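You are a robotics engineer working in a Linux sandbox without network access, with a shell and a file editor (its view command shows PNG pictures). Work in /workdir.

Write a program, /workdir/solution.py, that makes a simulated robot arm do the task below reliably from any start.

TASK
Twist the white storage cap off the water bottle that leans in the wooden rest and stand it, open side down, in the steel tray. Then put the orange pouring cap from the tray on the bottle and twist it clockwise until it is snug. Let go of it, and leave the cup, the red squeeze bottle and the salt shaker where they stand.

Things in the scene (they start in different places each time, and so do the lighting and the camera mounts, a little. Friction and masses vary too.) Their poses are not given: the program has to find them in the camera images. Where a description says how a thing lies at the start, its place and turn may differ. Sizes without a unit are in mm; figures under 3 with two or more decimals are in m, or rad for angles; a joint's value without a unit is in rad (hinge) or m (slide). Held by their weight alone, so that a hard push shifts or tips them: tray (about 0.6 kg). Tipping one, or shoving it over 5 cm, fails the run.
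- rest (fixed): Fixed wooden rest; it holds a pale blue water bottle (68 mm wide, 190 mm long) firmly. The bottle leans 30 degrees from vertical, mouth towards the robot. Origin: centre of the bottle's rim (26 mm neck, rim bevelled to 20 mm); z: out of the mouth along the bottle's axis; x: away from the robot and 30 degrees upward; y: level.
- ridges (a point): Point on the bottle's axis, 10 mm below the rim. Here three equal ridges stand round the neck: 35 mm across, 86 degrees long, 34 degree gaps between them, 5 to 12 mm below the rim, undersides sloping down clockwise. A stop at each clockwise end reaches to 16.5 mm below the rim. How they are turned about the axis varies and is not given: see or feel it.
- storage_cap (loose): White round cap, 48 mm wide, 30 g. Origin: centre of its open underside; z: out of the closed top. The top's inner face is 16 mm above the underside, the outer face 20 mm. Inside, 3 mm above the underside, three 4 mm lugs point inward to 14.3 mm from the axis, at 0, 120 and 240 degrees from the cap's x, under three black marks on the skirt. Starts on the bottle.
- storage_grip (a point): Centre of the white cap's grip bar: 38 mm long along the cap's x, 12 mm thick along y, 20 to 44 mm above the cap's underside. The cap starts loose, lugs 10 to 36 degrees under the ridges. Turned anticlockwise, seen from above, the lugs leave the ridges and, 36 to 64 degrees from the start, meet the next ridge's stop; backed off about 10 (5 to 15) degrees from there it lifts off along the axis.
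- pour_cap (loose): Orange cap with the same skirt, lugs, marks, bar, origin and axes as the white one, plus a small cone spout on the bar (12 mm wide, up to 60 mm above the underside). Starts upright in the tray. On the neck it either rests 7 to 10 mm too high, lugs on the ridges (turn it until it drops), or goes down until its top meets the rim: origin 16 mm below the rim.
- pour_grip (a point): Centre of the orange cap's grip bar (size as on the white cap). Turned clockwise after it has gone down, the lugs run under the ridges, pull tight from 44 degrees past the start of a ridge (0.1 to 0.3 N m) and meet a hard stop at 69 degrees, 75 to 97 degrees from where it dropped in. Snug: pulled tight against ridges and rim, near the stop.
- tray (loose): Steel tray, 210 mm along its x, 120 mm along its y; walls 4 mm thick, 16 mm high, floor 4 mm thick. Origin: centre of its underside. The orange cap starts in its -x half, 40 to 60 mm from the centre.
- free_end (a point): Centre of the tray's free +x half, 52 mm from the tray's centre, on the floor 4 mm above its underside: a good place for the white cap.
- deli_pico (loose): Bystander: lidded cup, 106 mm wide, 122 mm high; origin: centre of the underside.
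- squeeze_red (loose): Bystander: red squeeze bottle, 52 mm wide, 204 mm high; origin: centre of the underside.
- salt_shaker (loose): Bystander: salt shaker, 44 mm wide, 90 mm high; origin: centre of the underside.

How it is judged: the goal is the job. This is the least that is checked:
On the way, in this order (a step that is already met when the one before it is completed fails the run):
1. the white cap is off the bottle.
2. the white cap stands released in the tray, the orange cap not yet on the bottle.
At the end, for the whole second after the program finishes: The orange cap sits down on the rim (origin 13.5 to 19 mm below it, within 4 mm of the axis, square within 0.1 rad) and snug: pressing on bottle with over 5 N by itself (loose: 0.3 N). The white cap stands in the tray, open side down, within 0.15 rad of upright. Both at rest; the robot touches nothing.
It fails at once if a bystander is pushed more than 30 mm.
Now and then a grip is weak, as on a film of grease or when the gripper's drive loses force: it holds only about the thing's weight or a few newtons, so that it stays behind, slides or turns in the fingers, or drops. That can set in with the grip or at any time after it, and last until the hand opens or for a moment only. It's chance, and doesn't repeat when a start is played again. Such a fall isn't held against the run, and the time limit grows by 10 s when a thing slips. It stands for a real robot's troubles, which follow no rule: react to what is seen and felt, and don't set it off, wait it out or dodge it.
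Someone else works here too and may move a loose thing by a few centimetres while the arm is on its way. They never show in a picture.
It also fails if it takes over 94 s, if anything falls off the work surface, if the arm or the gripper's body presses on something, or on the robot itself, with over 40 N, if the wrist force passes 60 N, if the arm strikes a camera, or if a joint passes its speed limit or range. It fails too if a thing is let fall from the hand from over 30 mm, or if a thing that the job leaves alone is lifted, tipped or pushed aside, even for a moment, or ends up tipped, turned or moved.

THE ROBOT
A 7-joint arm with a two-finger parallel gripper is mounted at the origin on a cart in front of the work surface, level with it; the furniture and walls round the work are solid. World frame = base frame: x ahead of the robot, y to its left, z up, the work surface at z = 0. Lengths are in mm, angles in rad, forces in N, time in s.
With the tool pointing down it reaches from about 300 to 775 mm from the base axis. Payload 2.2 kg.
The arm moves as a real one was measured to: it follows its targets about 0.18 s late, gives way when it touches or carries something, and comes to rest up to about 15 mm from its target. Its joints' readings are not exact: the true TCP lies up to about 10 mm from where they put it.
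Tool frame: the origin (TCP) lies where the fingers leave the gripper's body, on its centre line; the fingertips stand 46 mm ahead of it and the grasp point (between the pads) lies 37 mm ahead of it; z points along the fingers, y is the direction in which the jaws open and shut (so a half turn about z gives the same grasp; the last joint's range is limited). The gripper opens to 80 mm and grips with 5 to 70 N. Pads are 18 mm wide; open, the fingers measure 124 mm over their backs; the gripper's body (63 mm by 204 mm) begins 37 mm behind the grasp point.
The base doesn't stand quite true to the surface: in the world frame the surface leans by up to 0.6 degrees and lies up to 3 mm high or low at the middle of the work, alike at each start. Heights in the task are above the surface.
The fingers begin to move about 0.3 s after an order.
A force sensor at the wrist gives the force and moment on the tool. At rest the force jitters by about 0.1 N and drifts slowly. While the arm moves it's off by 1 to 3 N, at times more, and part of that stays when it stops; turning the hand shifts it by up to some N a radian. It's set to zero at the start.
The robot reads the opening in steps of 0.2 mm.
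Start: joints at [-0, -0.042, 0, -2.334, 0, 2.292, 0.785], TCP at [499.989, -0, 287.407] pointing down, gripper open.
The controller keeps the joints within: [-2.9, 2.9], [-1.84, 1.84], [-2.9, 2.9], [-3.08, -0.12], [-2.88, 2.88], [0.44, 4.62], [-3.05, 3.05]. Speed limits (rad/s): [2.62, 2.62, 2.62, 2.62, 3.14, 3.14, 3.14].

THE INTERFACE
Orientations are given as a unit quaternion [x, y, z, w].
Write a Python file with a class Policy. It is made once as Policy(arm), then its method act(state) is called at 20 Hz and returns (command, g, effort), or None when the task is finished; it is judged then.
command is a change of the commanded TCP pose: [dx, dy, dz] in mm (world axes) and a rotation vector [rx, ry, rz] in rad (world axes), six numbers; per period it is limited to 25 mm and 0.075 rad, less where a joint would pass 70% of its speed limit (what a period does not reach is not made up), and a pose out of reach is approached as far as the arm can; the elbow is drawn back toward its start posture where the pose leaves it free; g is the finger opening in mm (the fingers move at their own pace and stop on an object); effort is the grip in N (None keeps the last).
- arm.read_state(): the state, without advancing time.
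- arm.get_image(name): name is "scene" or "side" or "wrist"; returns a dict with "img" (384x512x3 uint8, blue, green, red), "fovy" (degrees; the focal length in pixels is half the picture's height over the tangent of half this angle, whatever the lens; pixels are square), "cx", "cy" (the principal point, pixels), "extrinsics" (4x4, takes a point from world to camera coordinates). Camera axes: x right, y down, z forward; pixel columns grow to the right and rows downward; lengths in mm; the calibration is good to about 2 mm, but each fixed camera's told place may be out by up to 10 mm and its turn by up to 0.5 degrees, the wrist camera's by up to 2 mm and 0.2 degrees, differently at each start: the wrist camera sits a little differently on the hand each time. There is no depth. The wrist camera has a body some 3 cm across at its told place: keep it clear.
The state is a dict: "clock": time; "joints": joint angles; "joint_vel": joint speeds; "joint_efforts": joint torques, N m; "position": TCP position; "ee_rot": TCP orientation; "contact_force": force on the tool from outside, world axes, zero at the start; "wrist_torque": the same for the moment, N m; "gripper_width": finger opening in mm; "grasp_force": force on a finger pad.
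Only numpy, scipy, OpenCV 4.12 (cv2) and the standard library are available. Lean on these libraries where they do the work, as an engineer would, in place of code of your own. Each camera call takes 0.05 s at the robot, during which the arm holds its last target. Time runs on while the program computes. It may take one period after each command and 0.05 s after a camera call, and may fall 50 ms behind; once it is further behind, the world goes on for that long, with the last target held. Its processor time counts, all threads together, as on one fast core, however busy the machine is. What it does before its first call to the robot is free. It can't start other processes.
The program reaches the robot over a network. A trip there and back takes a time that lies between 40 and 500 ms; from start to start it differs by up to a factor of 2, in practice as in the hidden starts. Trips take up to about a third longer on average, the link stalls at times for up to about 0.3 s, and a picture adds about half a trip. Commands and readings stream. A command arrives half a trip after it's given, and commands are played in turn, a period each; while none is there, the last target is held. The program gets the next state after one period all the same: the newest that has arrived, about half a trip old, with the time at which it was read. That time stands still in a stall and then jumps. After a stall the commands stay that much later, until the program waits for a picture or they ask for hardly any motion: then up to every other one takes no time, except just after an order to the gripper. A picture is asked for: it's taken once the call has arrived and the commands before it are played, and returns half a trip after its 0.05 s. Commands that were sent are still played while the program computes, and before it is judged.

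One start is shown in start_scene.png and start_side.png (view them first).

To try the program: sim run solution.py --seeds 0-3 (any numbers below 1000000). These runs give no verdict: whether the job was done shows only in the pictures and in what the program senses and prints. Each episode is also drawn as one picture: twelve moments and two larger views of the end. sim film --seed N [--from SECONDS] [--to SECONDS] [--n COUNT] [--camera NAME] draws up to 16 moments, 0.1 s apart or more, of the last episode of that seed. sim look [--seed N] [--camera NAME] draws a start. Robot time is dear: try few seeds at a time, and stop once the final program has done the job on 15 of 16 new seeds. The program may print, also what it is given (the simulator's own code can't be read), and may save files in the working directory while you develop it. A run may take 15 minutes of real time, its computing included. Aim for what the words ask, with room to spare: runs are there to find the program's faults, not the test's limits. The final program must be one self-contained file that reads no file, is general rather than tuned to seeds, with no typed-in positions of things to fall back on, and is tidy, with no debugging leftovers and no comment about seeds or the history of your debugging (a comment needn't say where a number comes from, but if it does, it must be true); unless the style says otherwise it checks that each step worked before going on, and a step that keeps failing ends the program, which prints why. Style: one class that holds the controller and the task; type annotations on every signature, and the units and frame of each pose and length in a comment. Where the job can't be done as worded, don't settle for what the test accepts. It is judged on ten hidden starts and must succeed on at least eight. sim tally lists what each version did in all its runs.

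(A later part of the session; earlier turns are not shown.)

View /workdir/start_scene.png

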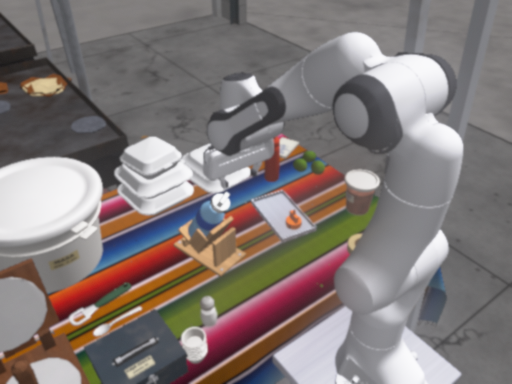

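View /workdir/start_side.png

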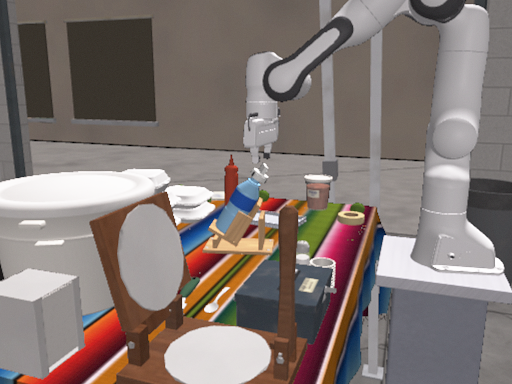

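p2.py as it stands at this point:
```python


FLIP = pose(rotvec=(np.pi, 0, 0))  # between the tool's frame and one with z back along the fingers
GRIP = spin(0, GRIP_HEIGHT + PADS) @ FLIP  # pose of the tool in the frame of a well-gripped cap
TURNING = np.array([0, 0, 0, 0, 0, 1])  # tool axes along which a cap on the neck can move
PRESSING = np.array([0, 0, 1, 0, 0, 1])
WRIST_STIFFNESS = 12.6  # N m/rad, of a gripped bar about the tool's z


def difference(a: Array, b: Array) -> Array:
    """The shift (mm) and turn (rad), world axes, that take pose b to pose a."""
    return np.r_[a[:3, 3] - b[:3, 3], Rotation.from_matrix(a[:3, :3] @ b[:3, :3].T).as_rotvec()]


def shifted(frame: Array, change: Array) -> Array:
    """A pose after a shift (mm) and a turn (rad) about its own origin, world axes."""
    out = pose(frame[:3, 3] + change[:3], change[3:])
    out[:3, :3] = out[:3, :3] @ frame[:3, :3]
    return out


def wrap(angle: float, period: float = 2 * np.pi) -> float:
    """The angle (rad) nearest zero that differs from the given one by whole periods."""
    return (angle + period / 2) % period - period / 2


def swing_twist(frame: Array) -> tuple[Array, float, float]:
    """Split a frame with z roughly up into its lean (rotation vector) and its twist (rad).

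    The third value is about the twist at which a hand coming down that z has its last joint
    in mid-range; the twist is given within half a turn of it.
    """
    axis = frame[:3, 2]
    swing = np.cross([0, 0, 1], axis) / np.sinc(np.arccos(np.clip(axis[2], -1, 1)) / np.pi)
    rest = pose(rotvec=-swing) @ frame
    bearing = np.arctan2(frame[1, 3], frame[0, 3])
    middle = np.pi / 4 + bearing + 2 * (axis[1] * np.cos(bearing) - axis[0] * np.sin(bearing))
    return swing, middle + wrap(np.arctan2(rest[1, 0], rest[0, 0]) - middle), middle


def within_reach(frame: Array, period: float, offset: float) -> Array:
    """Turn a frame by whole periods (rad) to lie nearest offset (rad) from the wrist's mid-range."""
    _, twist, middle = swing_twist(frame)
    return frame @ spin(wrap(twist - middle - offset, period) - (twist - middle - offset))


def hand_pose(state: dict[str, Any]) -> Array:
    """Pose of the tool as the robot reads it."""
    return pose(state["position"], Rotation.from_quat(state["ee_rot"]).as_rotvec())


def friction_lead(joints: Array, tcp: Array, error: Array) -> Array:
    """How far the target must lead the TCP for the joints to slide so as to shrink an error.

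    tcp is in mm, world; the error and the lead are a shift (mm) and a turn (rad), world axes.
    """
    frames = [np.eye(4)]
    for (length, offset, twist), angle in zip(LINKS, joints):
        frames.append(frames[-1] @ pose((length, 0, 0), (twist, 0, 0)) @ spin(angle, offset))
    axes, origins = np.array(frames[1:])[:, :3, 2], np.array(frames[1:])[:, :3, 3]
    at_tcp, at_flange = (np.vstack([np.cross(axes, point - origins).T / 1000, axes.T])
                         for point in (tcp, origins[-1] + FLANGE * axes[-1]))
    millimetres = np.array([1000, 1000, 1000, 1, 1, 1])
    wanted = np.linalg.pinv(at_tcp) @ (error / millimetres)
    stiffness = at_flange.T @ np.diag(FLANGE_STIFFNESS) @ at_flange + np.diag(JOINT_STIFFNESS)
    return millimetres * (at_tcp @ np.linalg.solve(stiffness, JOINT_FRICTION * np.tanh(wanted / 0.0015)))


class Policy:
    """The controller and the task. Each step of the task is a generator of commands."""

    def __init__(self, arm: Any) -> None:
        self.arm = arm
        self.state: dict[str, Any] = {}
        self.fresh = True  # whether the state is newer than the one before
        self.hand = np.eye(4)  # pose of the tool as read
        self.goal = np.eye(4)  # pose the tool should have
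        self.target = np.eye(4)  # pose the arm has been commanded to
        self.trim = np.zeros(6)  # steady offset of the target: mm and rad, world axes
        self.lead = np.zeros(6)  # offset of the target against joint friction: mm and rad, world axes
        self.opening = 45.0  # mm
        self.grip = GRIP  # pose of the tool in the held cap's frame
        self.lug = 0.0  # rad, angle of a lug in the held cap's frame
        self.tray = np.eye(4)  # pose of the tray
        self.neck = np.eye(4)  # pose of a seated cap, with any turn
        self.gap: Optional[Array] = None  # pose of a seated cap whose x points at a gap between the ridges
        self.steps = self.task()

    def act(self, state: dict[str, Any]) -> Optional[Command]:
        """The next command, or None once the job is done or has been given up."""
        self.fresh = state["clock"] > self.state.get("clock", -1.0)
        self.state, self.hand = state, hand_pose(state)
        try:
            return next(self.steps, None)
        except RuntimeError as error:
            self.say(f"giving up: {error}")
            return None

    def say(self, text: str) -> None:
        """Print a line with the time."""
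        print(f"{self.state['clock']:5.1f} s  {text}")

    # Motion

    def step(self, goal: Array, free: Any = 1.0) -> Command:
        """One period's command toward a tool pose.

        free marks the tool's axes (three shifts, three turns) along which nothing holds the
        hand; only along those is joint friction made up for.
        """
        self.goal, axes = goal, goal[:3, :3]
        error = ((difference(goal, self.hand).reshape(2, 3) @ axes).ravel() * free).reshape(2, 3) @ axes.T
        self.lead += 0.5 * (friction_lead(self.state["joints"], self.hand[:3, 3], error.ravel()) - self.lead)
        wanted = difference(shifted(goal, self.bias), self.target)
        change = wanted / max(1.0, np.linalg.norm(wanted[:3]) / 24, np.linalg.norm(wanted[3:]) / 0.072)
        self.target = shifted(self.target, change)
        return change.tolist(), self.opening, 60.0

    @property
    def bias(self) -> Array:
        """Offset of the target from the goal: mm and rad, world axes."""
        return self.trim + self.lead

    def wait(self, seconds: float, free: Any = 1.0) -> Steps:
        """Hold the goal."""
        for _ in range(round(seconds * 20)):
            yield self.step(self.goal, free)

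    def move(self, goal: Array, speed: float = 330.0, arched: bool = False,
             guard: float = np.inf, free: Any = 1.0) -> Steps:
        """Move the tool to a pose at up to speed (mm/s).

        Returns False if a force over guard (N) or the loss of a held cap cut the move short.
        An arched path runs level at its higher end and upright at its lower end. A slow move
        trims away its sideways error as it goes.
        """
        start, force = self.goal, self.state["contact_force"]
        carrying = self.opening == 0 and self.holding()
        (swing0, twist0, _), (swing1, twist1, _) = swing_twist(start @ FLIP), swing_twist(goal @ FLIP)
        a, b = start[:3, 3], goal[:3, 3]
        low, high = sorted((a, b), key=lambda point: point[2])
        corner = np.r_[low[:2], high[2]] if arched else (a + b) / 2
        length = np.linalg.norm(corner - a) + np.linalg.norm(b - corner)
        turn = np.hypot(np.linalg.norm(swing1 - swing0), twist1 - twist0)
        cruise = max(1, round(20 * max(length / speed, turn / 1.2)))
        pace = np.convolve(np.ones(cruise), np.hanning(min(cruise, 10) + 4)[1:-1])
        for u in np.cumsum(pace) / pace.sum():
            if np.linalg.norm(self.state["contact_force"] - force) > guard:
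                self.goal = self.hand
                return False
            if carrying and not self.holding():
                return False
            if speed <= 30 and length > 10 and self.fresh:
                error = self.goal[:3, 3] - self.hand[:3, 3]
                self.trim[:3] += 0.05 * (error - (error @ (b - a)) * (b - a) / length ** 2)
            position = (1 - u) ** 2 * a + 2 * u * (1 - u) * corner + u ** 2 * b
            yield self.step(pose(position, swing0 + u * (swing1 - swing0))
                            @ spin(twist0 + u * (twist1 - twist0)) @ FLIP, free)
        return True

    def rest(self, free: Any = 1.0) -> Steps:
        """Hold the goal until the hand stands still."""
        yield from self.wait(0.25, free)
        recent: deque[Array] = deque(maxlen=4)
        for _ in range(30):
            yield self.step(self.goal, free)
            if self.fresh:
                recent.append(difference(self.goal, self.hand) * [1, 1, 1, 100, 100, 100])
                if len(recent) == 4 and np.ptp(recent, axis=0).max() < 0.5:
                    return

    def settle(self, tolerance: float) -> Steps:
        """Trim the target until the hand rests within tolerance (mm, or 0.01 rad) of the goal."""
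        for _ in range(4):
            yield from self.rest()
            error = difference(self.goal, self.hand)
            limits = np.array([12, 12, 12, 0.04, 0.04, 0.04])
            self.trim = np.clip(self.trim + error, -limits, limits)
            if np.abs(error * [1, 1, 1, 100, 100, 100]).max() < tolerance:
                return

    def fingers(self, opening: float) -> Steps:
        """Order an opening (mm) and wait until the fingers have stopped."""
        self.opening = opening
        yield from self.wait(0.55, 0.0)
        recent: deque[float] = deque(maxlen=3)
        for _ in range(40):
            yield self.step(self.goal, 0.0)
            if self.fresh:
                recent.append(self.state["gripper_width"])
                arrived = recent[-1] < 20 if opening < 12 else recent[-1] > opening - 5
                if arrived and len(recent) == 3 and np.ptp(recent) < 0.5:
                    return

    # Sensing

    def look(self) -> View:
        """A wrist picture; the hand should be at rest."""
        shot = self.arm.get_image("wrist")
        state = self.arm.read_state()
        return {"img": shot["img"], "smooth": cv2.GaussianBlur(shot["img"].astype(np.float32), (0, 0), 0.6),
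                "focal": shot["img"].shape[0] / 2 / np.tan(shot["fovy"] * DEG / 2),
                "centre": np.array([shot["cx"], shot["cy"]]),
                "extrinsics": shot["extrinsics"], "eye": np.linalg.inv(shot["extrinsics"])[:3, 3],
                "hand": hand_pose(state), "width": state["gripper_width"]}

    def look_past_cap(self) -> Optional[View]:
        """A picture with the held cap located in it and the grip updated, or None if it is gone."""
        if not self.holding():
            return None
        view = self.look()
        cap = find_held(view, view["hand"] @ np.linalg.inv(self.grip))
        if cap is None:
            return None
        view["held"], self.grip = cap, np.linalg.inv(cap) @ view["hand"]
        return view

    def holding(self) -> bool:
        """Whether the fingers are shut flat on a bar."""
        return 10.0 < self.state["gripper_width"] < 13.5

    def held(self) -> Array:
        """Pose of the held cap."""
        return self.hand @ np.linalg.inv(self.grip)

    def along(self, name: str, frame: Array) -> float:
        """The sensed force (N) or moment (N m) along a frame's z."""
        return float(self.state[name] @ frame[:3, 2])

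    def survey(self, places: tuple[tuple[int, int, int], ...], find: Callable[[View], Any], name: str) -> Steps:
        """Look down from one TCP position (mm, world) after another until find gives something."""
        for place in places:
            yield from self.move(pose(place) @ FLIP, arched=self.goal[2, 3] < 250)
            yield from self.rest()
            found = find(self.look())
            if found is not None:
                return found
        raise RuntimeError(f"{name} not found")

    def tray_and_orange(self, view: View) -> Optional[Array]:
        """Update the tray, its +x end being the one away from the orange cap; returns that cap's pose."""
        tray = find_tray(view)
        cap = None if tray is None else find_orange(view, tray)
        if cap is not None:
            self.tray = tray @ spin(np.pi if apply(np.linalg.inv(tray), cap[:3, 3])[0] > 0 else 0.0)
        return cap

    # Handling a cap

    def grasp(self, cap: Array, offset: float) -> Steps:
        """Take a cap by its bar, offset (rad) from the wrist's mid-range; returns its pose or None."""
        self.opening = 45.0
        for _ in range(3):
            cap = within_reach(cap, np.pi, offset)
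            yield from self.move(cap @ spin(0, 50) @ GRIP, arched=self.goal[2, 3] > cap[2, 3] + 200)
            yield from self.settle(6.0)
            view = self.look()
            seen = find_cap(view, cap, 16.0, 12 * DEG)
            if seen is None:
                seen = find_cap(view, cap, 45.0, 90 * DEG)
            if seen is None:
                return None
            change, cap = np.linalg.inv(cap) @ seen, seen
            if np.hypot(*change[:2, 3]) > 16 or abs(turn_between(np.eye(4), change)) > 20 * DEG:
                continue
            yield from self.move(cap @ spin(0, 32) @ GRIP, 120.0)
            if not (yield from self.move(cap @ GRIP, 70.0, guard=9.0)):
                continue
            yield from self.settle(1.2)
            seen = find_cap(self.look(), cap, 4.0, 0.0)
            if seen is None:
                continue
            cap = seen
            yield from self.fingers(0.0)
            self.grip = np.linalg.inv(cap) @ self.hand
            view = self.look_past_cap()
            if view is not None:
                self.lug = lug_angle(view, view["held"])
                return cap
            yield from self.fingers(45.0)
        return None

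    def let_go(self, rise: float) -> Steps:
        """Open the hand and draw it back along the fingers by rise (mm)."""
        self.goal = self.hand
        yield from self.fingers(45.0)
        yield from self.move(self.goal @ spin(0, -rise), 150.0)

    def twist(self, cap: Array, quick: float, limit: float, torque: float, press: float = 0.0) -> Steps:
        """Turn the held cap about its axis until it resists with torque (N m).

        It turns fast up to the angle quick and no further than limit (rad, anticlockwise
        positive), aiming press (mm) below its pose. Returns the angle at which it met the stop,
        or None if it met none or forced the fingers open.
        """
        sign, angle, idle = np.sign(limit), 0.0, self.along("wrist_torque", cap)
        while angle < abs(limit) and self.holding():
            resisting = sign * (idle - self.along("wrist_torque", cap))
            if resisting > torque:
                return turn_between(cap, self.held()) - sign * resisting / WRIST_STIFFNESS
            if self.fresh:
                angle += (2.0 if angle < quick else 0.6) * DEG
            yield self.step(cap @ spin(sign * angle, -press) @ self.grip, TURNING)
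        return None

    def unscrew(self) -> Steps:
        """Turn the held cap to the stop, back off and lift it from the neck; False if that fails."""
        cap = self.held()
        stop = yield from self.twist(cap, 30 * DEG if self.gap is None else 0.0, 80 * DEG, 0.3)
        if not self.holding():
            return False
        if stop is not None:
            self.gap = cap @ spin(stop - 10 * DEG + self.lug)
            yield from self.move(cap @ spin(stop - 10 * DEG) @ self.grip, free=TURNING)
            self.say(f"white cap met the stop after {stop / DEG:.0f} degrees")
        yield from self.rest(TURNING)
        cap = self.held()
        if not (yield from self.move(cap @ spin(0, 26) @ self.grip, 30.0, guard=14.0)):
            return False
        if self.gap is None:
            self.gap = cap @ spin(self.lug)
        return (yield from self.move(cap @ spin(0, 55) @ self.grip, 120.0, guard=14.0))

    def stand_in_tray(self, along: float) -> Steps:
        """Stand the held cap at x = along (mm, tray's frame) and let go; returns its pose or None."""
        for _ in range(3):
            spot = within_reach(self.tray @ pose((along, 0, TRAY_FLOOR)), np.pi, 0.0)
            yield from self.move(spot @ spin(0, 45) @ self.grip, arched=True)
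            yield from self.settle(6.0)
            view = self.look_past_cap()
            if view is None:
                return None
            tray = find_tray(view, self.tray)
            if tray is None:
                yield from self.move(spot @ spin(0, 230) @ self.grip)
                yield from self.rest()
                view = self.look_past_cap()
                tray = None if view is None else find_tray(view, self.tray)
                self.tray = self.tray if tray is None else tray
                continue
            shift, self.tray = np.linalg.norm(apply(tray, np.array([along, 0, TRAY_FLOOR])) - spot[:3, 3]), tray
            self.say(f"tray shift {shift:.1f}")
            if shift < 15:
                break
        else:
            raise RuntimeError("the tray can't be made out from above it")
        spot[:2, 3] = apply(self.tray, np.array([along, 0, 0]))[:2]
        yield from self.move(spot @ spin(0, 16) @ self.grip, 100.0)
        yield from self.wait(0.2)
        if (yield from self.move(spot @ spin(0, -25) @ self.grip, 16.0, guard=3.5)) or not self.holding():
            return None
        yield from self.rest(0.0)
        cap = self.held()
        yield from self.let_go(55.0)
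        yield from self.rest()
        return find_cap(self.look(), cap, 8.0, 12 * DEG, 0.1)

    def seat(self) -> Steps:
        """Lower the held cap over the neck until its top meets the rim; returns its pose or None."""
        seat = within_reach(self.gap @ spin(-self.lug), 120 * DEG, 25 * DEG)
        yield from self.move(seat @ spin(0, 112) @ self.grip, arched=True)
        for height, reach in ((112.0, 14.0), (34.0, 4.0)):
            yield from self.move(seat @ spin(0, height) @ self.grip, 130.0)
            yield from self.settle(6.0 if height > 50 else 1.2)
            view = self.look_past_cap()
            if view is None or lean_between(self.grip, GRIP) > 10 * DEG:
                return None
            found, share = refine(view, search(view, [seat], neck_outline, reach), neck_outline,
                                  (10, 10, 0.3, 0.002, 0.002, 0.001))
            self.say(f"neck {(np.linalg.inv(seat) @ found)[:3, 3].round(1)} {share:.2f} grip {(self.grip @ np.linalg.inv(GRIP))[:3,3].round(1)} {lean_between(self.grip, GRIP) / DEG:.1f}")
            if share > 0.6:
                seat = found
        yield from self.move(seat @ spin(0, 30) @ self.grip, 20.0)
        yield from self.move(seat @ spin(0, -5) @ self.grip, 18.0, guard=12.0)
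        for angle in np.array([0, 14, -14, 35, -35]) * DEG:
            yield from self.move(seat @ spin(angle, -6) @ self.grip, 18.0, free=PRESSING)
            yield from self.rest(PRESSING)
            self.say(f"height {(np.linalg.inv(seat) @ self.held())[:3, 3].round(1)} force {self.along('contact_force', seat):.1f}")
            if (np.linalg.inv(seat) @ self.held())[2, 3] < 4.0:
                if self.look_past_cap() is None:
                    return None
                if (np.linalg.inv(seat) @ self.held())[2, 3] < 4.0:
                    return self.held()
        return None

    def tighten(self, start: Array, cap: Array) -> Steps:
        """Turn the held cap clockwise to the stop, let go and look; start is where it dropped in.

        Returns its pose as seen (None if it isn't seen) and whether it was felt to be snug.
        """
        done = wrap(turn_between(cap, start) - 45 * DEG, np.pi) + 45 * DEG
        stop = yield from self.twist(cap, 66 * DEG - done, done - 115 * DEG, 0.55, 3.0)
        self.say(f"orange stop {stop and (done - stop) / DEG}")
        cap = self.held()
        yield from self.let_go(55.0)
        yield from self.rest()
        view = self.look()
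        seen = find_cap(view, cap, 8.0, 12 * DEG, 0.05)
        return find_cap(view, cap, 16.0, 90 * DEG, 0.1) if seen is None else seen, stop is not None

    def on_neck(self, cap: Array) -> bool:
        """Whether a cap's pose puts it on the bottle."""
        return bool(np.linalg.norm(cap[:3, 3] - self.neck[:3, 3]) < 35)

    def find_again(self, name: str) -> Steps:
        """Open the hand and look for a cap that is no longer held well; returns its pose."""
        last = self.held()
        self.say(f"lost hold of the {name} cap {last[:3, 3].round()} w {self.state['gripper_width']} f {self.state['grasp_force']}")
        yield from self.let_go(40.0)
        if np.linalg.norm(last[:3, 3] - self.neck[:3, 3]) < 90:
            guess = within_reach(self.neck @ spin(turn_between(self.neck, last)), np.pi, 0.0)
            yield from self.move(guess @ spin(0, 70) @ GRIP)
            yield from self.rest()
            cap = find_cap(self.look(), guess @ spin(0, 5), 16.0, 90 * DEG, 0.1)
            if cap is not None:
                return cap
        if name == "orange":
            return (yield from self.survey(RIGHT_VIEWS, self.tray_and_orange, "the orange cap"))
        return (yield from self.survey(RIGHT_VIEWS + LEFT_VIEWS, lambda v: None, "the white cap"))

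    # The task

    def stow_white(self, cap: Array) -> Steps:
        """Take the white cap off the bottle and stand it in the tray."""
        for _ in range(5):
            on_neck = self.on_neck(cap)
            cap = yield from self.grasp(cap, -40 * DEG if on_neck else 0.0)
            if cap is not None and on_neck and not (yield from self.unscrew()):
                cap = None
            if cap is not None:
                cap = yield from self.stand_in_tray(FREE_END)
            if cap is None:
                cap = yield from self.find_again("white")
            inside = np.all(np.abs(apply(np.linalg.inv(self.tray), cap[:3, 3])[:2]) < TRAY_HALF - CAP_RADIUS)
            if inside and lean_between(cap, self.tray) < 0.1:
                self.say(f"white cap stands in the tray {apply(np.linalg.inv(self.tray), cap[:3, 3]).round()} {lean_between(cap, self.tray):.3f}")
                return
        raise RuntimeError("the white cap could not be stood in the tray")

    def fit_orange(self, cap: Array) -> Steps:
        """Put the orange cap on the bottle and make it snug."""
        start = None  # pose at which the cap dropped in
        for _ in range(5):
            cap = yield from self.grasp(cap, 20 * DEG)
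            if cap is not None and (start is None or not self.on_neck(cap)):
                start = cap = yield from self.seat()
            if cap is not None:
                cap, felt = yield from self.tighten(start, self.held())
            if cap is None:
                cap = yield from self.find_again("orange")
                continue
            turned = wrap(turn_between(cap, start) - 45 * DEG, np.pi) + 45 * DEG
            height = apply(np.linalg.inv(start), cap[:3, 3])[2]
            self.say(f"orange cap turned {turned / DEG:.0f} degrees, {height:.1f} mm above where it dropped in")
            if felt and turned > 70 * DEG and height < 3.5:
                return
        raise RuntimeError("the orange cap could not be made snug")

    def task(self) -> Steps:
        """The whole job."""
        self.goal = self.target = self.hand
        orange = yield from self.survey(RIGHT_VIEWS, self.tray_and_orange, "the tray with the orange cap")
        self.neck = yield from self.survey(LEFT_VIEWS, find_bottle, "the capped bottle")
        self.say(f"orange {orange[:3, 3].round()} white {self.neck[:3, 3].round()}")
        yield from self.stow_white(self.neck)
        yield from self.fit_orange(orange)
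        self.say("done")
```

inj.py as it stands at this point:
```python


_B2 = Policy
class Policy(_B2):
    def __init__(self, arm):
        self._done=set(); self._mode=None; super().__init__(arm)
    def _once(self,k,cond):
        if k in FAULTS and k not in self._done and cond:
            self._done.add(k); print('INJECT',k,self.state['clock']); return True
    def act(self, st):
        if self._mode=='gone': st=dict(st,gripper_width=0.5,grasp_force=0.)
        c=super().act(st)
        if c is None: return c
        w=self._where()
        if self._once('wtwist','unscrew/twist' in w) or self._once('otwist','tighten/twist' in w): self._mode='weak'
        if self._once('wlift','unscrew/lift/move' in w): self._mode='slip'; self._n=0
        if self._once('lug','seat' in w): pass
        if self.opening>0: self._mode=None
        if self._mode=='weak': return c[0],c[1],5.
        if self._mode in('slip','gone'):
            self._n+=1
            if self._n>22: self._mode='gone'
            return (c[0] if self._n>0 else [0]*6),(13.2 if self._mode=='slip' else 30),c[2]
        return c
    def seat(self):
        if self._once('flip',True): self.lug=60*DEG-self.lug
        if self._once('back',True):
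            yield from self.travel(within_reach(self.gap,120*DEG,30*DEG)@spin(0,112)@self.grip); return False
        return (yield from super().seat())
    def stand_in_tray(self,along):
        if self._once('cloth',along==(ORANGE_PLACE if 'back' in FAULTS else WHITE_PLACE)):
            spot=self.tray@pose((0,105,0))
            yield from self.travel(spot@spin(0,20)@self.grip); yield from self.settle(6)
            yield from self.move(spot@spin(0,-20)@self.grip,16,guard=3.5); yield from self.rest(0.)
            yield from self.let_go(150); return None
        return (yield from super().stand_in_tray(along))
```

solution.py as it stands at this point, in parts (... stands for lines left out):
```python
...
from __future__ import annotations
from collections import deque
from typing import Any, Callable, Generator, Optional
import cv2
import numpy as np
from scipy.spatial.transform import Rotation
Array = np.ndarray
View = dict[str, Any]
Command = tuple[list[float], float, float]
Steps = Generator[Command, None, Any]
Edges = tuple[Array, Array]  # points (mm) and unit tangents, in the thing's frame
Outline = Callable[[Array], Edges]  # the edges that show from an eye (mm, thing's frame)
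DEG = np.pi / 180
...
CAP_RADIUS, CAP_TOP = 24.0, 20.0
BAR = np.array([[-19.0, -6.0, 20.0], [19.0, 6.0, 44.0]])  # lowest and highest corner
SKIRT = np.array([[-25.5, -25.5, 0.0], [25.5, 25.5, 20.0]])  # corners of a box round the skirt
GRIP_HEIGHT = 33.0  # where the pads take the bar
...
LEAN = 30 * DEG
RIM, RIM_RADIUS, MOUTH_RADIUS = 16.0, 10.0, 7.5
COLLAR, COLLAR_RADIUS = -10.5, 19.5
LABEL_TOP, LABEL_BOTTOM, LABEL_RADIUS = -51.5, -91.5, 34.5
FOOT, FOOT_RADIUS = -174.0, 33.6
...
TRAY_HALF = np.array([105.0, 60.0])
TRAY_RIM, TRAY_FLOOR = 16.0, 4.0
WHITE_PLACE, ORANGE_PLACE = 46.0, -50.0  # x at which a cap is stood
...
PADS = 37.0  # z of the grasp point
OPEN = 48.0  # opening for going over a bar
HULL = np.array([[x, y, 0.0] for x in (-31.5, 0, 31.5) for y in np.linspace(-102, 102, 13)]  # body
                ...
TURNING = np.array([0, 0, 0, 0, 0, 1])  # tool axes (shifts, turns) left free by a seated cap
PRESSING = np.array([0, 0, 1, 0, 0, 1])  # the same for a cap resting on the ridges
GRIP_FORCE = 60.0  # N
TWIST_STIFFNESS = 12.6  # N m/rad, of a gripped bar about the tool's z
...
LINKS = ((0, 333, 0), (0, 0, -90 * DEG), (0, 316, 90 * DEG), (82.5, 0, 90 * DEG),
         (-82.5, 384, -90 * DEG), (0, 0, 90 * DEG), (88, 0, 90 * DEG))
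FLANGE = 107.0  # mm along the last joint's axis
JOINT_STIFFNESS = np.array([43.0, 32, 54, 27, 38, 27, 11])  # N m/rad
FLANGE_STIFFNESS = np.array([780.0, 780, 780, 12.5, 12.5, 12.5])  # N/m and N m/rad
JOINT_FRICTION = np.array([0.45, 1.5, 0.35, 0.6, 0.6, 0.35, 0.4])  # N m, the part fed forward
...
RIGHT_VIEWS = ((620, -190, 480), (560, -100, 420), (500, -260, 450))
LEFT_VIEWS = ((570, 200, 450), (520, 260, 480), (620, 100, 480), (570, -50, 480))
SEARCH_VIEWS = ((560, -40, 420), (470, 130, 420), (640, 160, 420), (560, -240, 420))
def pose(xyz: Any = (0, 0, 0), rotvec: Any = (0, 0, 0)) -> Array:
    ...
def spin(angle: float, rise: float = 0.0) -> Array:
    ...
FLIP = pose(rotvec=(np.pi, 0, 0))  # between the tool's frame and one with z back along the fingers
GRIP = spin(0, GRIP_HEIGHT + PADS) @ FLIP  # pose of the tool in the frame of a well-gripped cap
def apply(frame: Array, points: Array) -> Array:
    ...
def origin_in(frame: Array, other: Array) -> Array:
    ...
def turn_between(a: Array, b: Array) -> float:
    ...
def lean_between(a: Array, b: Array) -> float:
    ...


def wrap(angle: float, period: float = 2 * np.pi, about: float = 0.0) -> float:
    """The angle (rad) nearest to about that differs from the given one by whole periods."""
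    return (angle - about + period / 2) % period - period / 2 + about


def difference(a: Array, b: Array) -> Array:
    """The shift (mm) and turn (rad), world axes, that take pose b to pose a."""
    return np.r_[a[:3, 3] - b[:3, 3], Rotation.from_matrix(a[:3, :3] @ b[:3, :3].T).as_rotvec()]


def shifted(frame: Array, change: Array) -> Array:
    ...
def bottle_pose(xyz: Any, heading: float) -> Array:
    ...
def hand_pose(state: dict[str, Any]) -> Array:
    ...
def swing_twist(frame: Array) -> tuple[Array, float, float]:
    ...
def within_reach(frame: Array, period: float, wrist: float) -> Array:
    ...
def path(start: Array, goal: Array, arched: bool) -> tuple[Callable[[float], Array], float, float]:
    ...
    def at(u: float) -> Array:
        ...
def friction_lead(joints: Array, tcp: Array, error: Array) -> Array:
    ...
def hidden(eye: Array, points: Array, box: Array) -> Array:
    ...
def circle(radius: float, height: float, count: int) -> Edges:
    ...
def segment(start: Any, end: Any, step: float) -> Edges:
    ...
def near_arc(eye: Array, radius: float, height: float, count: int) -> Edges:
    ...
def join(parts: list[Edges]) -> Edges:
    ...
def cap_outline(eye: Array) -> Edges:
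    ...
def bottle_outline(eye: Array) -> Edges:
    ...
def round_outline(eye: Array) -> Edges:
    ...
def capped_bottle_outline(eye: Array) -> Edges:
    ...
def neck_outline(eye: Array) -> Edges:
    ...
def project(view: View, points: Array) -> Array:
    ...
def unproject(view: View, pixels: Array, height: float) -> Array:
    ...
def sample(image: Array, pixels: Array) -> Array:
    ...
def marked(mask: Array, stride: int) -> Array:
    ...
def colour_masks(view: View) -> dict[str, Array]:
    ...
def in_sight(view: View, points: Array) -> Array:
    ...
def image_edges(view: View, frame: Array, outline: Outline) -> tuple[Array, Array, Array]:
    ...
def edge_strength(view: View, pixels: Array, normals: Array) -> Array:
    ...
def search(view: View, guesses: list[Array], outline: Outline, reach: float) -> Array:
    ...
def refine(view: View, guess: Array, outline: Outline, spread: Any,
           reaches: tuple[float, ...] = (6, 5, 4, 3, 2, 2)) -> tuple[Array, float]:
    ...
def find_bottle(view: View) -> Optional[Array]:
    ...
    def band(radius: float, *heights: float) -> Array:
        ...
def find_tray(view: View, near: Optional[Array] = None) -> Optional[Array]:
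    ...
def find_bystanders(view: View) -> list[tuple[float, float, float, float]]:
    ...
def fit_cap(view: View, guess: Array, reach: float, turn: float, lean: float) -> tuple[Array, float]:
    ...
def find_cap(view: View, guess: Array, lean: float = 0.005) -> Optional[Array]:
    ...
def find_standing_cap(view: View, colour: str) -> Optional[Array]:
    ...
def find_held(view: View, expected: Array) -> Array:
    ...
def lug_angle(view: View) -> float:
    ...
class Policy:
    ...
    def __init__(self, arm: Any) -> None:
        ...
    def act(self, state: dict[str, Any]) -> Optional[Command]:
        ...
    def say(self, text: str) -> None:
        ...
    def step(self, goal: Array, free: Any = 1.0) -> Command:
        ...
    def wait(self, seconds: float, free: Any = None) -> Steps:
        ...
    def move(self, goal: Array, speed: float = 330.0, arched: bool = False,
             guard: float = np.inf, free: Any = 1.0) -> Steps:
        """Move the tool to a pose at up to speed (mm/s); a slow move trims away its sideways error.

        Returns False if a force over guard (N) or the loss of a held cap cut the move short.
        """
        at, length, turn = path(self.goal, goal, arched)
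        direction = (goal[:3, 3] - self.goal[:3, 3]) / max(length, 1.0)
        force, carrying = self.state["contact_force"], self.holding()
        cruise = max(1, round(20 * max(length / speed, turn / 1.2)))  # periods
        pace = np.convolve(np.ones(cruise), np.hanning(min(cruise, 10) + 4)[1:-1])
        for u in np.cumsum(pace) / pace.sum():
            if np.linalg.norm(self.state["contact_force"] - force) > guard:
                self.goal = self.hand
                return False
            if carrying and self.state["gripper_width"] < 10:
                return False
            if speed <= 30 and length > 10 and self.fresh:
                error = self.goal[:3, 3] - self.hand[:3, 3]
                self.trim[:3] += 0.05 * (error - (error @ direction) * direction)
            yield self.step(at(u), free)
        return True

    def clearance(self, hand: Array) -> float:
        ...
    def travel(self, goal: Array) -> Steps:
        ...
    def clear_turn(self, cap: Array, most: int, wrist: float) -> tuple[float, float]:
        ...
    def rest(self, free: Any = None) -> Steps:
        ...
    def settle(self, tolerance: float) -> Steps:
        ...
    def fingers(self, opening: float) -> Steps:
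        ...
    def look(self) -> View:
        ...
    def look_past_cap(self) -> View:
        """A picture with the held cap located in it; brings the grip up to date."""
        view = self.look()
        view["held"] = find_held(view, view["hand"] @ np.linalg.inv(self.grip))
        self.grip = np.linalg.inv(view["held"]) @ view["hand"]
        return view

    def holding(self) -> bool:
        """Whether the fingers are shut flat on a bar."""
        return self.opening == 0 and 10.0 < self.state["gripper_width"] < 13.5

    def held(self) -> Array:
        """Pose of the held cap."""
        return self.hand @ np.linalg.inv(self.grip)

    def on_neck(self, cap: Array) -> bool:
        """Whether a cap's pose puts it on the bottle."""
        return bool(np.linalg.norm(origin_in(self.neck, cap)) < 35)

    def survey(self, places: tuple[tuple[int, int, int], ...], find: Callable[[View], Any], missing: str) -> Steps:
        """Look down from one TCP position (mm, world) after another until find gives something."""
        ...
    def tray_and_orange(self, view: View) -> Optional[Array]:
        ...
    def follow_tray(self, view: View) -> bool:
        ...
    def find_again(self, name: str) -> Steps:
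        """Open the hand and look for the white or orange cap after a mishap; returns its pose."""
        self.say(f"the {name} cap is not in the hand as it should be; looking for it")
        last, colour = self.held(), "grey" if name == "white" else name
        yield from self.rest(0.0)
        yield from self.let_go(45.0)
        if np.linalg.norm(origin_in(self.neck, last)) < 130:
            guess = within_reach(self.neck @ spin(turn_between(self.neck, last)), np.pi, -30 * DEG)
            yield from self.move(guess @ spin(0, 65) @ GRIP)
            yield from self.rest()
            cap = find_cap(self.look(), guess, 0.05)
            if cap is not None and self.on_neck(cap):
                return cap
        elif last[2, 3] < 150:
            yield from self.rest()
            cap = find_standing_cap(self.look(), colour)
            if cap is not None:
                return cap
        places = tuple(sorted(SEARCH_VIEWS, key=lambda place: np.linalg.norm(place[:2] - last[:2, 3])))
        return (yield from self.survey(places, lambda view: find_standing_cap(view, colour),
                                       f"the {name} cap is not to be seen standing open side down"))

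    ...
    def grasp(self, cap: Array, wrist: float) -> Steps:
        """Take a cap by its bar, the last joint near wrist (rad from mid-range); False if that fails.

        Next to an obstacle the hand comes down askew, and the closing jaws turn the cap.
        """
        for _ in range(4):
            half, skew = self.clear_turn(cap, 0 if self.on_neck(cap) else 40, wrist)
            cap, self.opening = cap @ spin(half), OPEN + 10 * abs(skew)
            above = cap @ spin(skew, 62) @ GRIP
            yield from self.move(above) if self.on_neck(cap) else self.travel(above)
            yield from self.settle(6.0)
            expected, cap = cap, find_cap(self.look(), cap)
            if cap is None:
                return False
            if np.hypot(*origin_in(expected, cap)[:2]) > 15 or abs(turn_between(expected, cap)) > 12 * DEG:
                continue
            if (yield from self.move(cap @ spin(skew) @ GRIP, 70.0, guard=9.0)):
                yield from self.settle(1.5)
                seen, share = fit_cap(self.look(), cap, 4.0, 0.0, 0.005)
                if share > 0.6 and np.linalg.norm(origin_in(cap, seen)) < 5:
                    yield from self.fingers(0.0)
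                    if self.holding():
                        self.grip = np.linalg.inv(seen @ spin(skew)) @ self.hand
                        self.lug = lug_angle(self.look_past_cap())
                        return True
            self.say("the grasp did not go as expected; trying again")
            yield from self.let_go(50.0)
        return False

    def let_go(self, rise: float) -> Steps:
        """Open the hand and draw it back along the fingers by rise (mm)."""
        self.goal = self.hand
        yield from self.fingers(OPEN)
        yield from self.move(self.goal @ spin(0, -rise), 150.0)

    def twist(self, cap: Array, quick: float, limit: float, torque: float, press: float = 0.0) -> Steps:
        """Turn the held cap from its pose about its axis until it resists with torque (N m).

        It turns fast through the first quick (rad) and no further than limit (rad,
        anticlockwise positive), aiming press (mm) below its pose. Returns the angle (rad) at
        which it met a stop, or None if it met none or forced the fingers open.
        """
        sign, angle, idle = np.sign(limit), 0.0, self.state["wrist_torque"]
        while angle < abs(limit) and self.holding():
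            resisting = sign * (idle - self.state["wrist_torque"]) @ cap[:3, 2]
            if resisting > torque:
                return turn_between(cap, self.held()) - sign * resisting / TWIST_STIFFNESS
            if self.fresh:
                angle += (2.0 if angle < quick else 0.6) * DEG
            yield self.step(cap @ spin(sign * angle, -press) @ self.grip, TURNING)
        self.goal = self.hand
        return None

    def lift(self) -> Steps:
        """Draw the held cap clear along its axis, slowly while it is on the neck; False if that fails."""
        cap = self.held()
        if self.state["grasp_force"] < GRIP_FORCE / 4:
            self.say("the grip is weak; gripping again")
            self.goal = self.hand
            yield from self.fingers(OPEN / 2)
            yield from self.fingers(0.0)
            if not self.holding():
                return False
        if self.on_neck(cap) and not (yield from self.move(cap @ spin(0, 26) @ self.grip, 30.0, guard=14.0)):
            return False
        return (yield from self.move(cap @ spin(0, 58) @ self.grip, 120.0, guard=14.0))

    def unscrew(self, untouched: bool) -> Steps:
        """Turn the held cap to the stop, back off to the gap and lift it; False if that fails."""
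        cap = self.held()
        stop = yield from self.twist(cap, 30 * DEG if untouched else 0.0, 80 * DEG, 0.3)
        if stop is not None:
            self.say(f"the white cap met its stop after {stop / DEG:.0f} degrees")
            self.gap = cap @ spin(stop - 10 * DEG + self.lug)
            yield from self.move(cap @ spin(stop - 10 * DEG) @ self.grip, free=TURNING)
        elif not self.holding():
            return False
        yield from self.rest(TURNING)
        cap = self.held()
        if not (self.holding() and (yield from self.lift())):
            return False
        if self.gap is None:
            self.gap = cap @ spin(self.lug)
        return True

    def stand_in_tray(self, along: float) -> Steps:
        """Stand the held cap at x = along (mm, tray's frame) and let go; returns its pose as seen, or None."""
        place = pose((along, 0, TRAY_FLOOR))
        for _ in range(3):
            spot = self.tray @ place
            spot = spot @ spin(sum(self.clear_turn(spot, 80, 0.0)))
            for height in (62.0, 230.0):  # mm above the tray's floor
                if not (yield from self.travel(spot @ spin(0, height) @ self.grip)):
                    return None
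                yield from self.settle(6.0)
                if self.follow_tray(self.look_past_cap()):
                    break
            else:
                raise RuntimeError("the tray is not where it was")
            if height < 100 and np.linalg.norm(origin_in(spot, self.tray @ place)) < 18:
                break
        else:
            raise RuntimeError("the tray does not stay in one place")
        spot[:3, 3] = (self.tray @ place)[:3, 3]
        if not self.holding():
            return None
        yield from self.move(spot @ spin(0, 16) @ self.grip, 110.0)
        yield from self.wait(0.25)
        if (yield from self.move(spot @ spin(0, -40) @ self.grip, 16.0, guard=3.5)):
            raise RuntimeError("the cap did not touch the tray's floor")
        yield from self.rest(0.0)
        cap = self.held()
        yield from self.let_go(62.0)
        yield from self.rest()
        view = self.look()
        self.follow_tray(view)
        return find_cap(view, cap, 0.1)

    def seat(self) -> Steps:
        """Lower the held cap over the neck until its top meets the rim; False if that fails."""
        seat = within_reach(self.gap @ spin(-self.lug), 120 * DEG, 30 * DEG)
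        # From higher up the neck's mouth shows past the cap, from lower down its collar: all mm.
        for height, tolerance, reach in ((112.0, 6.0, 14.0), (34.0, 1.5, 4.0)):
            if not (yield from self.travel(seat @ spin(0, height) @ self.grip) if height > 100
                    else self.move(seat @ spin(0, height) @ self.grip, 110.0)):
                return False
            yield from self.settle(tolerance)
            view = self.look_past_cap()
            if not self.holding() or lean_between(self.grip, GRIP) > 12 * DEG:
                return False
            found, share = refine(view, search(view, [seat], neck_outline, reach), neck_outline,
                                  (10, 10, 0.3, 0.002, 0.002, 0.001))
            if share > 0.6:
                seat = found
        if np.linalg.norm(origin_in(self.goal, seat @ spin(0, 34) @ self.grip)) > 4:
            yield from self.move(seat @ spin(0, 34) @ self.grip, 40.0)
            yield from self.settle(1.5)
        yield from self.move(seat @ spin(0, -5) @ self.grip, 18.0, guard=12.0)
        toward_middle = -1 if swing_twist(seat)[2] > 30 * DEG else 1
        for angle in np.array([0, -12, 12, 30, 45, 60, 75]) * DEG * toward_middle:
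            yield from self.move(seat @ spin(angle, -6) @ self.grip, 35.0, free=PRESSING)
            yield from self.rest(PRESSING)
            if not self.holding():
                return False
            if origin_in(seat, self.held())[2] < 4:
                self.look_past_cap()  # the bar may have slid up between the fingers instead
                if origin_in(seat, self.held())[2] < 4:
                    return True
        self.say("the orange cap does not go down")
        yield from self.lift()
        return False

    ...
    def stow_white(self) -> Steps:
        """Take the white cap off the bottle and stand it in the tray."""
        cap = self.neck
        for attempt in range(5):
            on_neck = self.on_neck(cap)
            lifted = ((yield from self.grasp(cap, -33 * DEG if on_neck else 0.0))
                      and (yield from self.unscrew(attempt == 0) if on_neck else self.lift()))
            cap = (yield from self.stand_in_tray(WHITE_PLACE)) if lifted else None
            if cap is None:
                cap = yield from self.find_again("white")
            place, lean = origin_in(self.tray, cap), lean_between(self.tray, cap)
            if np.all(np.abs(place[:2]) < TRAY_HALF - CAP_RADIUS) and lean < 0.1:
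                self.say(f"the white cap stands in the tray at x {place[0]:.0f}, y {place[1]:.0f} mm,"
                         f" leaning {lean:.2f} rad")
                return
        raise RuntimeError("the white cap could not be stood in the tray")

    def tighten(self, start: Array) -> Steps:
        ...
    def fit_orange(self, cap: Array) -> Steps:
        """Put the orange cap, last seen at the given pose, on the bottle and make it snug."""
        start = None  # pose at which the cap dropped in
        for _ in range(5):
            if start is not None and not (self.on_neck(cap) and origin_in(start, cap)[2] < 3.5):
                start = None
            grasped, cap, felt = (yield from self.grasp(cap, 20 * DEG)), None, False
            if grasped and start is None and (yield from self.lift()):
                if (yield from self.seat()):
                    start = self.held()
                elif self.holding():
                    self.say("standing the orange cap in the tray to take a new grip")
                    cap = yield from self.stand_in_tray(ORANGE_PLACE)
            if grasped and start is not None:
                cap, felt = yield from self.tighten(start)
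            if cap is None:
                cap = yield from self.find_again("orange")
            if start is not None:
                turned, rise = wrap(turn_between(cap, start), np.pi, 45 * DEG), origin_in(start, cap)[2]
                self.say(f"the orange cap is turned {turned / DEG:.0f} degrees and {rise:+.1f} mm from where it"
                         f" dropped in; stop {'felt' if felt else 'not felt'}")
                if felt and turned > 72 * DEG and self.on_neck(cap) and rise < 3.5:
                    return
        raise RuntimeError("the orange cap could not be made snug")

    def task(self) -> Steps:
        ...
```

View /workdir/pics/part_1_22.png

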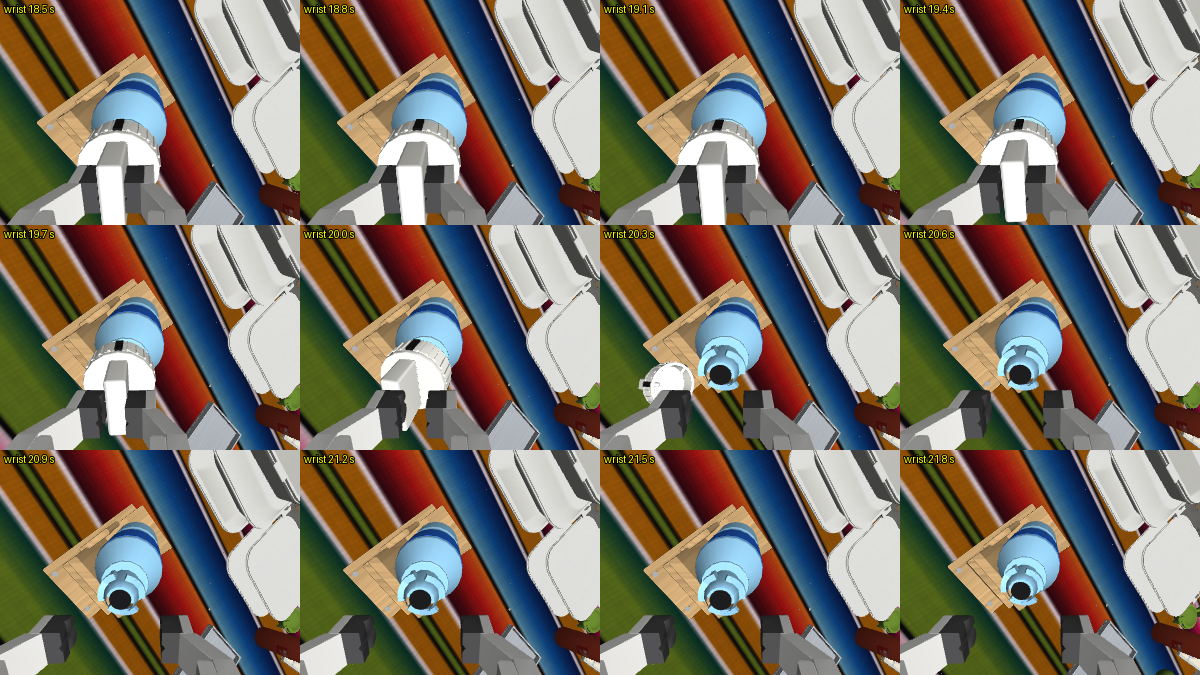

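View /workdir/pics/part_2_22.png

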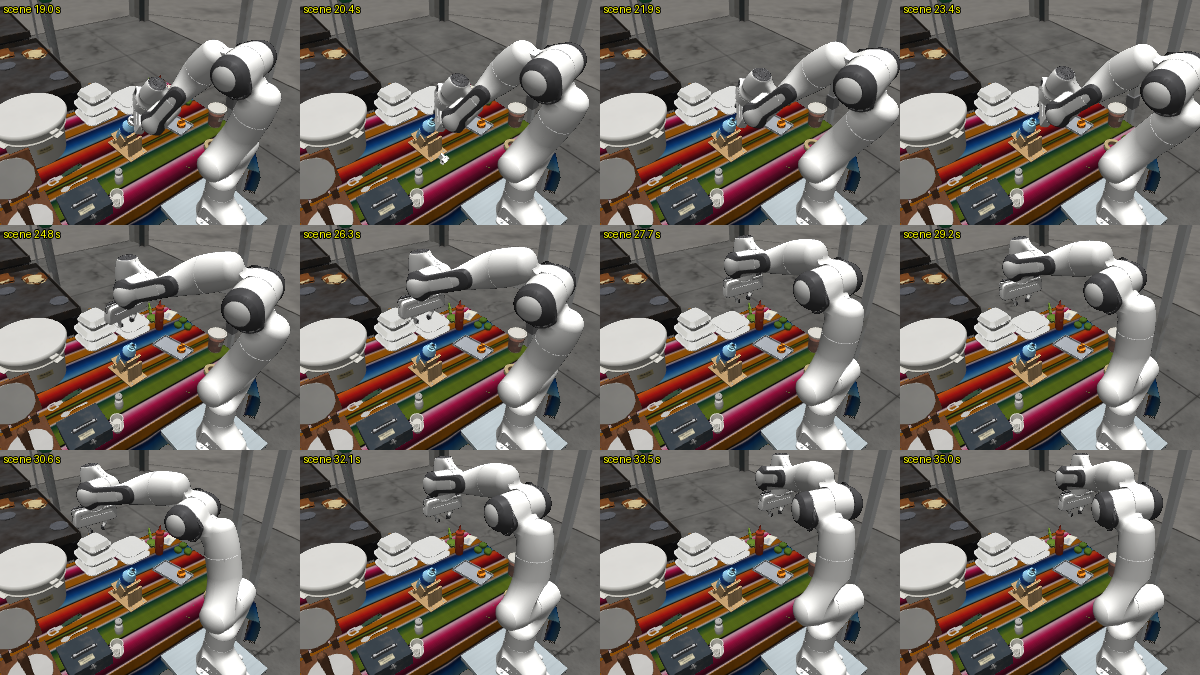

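```bash
cd /workdir; python3 - <<'E'
s=open('solution.py').read()
def rep(a,b):
    global s
    assert s.count(a)==1,(a,s.count(a)); s=s.replace(a,b)
def block(a,b,new):
    global s
    i=s.index(a); j=s.index(b,i); s=s[:i]+new+s[j:]
block("    def holding(","    def held(",'''    def holding(self) -> bool:
        """Whether there is a bar between the shut fingers."""
        return self.opening == 0 and self.state["gripper_width"] > 10.0

    def firm(self) -> bool:
        """Whether the pads lie flat on the bar and press on it."""
        return self.holding() and self.state["gripper_width"] < 13.5 and self.state["grasp_force"] > GRIP_FORCE / 4

''')
rep('''if carrying and self.state["gripper_width"] < 10:''','''if carrying and not self.holding():''')
rep("guess = within_reach(self.neck @ spin(turn_between(self.neck, last)), np.pi, -30 * DEG)","guess = self.neck @ spin(turn_between(self.neck, last))")
rep('''                yield from self.settle(1.5)
                seen''','''                yield from self.settle(2.2)
                seen''')
rep('''                    if self.holding():
                        self.grip = np''','''                    if self.holding() and self.state["gripper_width"] < 13.5:
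                        self.grip = np''')
block("    def twist(","    def stand_in_tray(",'''    def regrip(self) -> Steps:
        """Open and shut the fingers where they are; the cap must be able to stay put by itself."""
        self.say("the grip is not sound; gripping again")
        self.goal = self.hand
        yield from self.fingers(0.7 * OPEN)
        yield from self.fingers(0.0)
        if self.holding():
            self.look_past_cap()

    def twist(self, quick: float, limit: float, idle: Array, torque: float, press: float = 0.0) -> Steps:
        """Turn the held cap about its axis until it resists with torque (N m).

        It turns fast through the first quick (rad) and no further than limit (rad,
        anticlockwise positive), aiming press (mm) deeper along the axis. idle is the wrist's
        moment (N m, world axes) with the cap loose. Returns the cap's pose at the stop, or
        None if it met none or the grip gave way.
        """
        cap, sign, angle = self.held(), np.sign(limit), 0.0
        while angle < abs(limit) and self.firm():
            resisting = sign * (idle - self.state["wrist_torque"]) @ cap[:3, 2]
            if resisting > torque:
                return cap @ spin(turn_between(cap, self.held()) - sign * resisting / TWIST_STIFFNESS)
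            if self.fresh:
                angle += (2.0 if angle < quick else 0.6) * DEG
            yield self.step(cap @ spin(sign * angle, -press) @ self.grip, TURNING)
        self.goal = self.hand
        return None

    def unscrew(self, untouched: bool) -> Steps:
        """Turn the held cap to the stop and back off to the gap; False if the grip gives way."""
        start = self.held()
        stop = yield from self.twist(30 * DEG if untouched else 0.0, 80 * DEG, self.state["wrist_torque"], 0.3)
        if stop is not None:
            self.say(f"the white cap met its stop after {turn_between(start, stop) / DEG:.0f} degrees")
            self.gap = stop @ spin(self.lug - 10 * DEG)
            yield from self.move(stop @ spin(-10 * DEG) @ self.grip, free=TURNING)
        yield from self.rest(TURNING)
        return self.firm() and self.gap is not None

    def lift(self) -> Steps:
        """Draw the held cap clear along its axis; if it doesn't come along, set it back and return False."""
        cap, grip = self.held(), self.grip
        if (yield from self.move(cap @ spin(0, 9) @ grip, 40.0, guard=14.0)):
            yield from self.rest()
            self.look_past_cap()
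            slid = abs(origin_in(grip, self.grip)[2]) > 2.5 or lean_between(grip, self.grip) > 5 * DEG
            if (self.firm() and not slid
                    and (not self.on_neck(cap) or (yield from self.move(cap @ spin(0, 26) @ grip, 30.0, guard=14.0)))):
                return (yield from self.move(cap @ spin(0, 58) @ grip, 120.0))
        self.grip = grip
        if self.holding():
            yield from self.move(cap @ spin(0, -3) @ grip, 40.0)
            yield from self.rest()
        return False

    def pick_up(self, screwed: bool, untouched: bool = False) -> Steps:
        """Get the held cap into the air, unscrewing it first if need be; False if that keeps failing.

        With its lugs in the gaps a cap topples off the leaning neck, so it is turned back
        under the ridges before the fingers open for a new grip.
        """
        safe = self.held()
        for _ in range(3):
            if (not screwed or (yield from self.unscrew(untouched))) and (yield from self.lift()):
                return True
            if not self.holding():
                break
            if screwed:
                yield from self.move(safe @ spin(-8 * DEG, -2) @ self.grip, free=PRESSING)
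                yield from self.rest(TURNING)
            yield from self.regrip()
        return False

''')
rep('''(34.0, 1.5, 4.0)''','''(34.0, 2.0, 4.0)''')
rep('''40.0)
            yield from self.settle(1.5)''','''40.0)
            yield from self.settle(2.0)''')
rep('''        yield from self.lift()
        return False
''','''        yield from self.move(self.held() @ spin(0, 58) @ self.grip, 60.0, guard=20.0)
        return False
''')
rep('''(yield from self.unscrew(attempt == 0) if on_neck else self.lift()))''','''(yield from self.pick_up(on_neck, attempt == 0)))''')
rep('''start is None and (yield from self.lift()):''','''start is None and (yield from self.pick_up(False)):''')
block('''        cap = self.held()
        done = wrap''','''        cap = self.held()
        yield from self.let_go(62.0)
        yield from self.rest()
        return find_cap(self.look(), cap, 0.05)''','''        idle, stop = self.state["wrist_torque"], None
        for _ in range(3):
            done = tightened(start, self.held())
            stop = yield from self.twist(66 * DEG - done, -max(115 * DEG - done, 15 * DEG), idle, 0.55, 3.0)
            if stop is not None or self.firm() or not self.holding():
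                break
            if tightened(start, self.held()) < 40 * DEG:  # not yet safely under the ridges
                cap = self.held()
                yield from self.move(cap @ spin(tightened(start, cap) - 40 * DEG, -3) @ self.grip, free=TURNING)
            yield from self.rest(TURNING)
            yield from self.regrip()
''')
rep("turned, rise = wrap(turn_between(cap, start), np.pi, 45 * DEG), origin_in","turned, rise = tightened(start, cap), origin_in")
rep('''def difference(''','''def tightened(start: Array, cap: Array) -> float:
    """How far (rad, clockwise) a cap's pose is turned from start; its bar's two ends look alike."""
    return wrap(turn_between(cap, start), np.pi, 45 * DEG)


def difference(''')
open('solution.py','w').write(s)
s=open('inj.py').read()
s=s.replace("dict(st,gripper_width=0.5,grasp_force=0.)","dict(st,gripper_width=11.7,grasp_force=60.)")
s=s.replace("self._once('wlift','unscrew/lift/move' in w): self._mode='slip'; self._n=0","self._once('wlift','white/pick_up/lift/move' in w) or self._once('olift','orange/pick_up/lift/move' in w): self._mode='gone'")
s=s.replace("self._once('wtwist','unscrew/twist' in w)","self._once('wtwist','unscrew/move' in w)")
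i=s.index("        if self._mode in("); j=s.index("        return c\n    def seat")
s=s[:i]+"        if self._mode=='gone': return c[0],12.5,c[2]\n"+s[j:]
open('inj.py','w').write(s)
E
mk(){ (cat solution.py devtail.py; echo "FAULTS='$2'.split()"; cat inj.py) > $1; }
mk fa.py "wtwist otwist olift"; mk fb.py "wlift flip"
(sim run fa.py --seeds 23; sim run fb.py --seeds 22 ) | grep -v drawn
```

```text
seed 23: ran (84.58 s, 2.34 s of it while the program computed)
  peaks (forces smoothed over 0.04 s; joint_speed as a share of its limit): {'wrist_N': 7.83, 'joint_speed': 0.44}
  printed:
    log 217036_10
     17.0 s  the white cap met its stop after 54 degrees
    INJECT wtwist 17.025
     20.0 s  the grip is not sound; gripping again
     26.1 s  the white cap met its stop after 62 degrees
     40.1 s  the white cap stands in the tray at x 44, y -4 mm, leaning 0.04 rad
    INJECT olift 46.9
     50.0 s  the grip is not sound; gripping again
     54.5 s  the grip is not sound; gripping again
    INJECT otwist 67.825
     70.2 s  the grip is not sound; gripping again
     76.7 s  the grip is not sound; gripping again
     82.4 s  the orange cap is turned 87 degrees and +2.3 mm from where it dropped in; stop felt
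     82.4 s  done
1 run
seed 22: ran (79.93 s, 1.22 s of it while the program computed)
  peaks (forces smoothed over 0.04 s; joint_speed as a share of its limit): {'wrist_N': 23.42, 'joint_speed': 0.61}
  printed:
    log 217142_36
     16.6 s  the white cap met its stop after 62 degrees
    INJECT wlift 17.825
     23.2 s  the grip is not sound; gripping again
     30.4 s  the white cap met its stop after 69 degrees
     45.2 s  the white cap stands in the tray at x 46, y -3 mm, leaning 0.01 rad
    INJECT flip 54.775
     78.2 s  the orange cap is turned 85 degrees and +0.0 mm from where it dropped in; stop felt
     78.2 s  done
1 run
```

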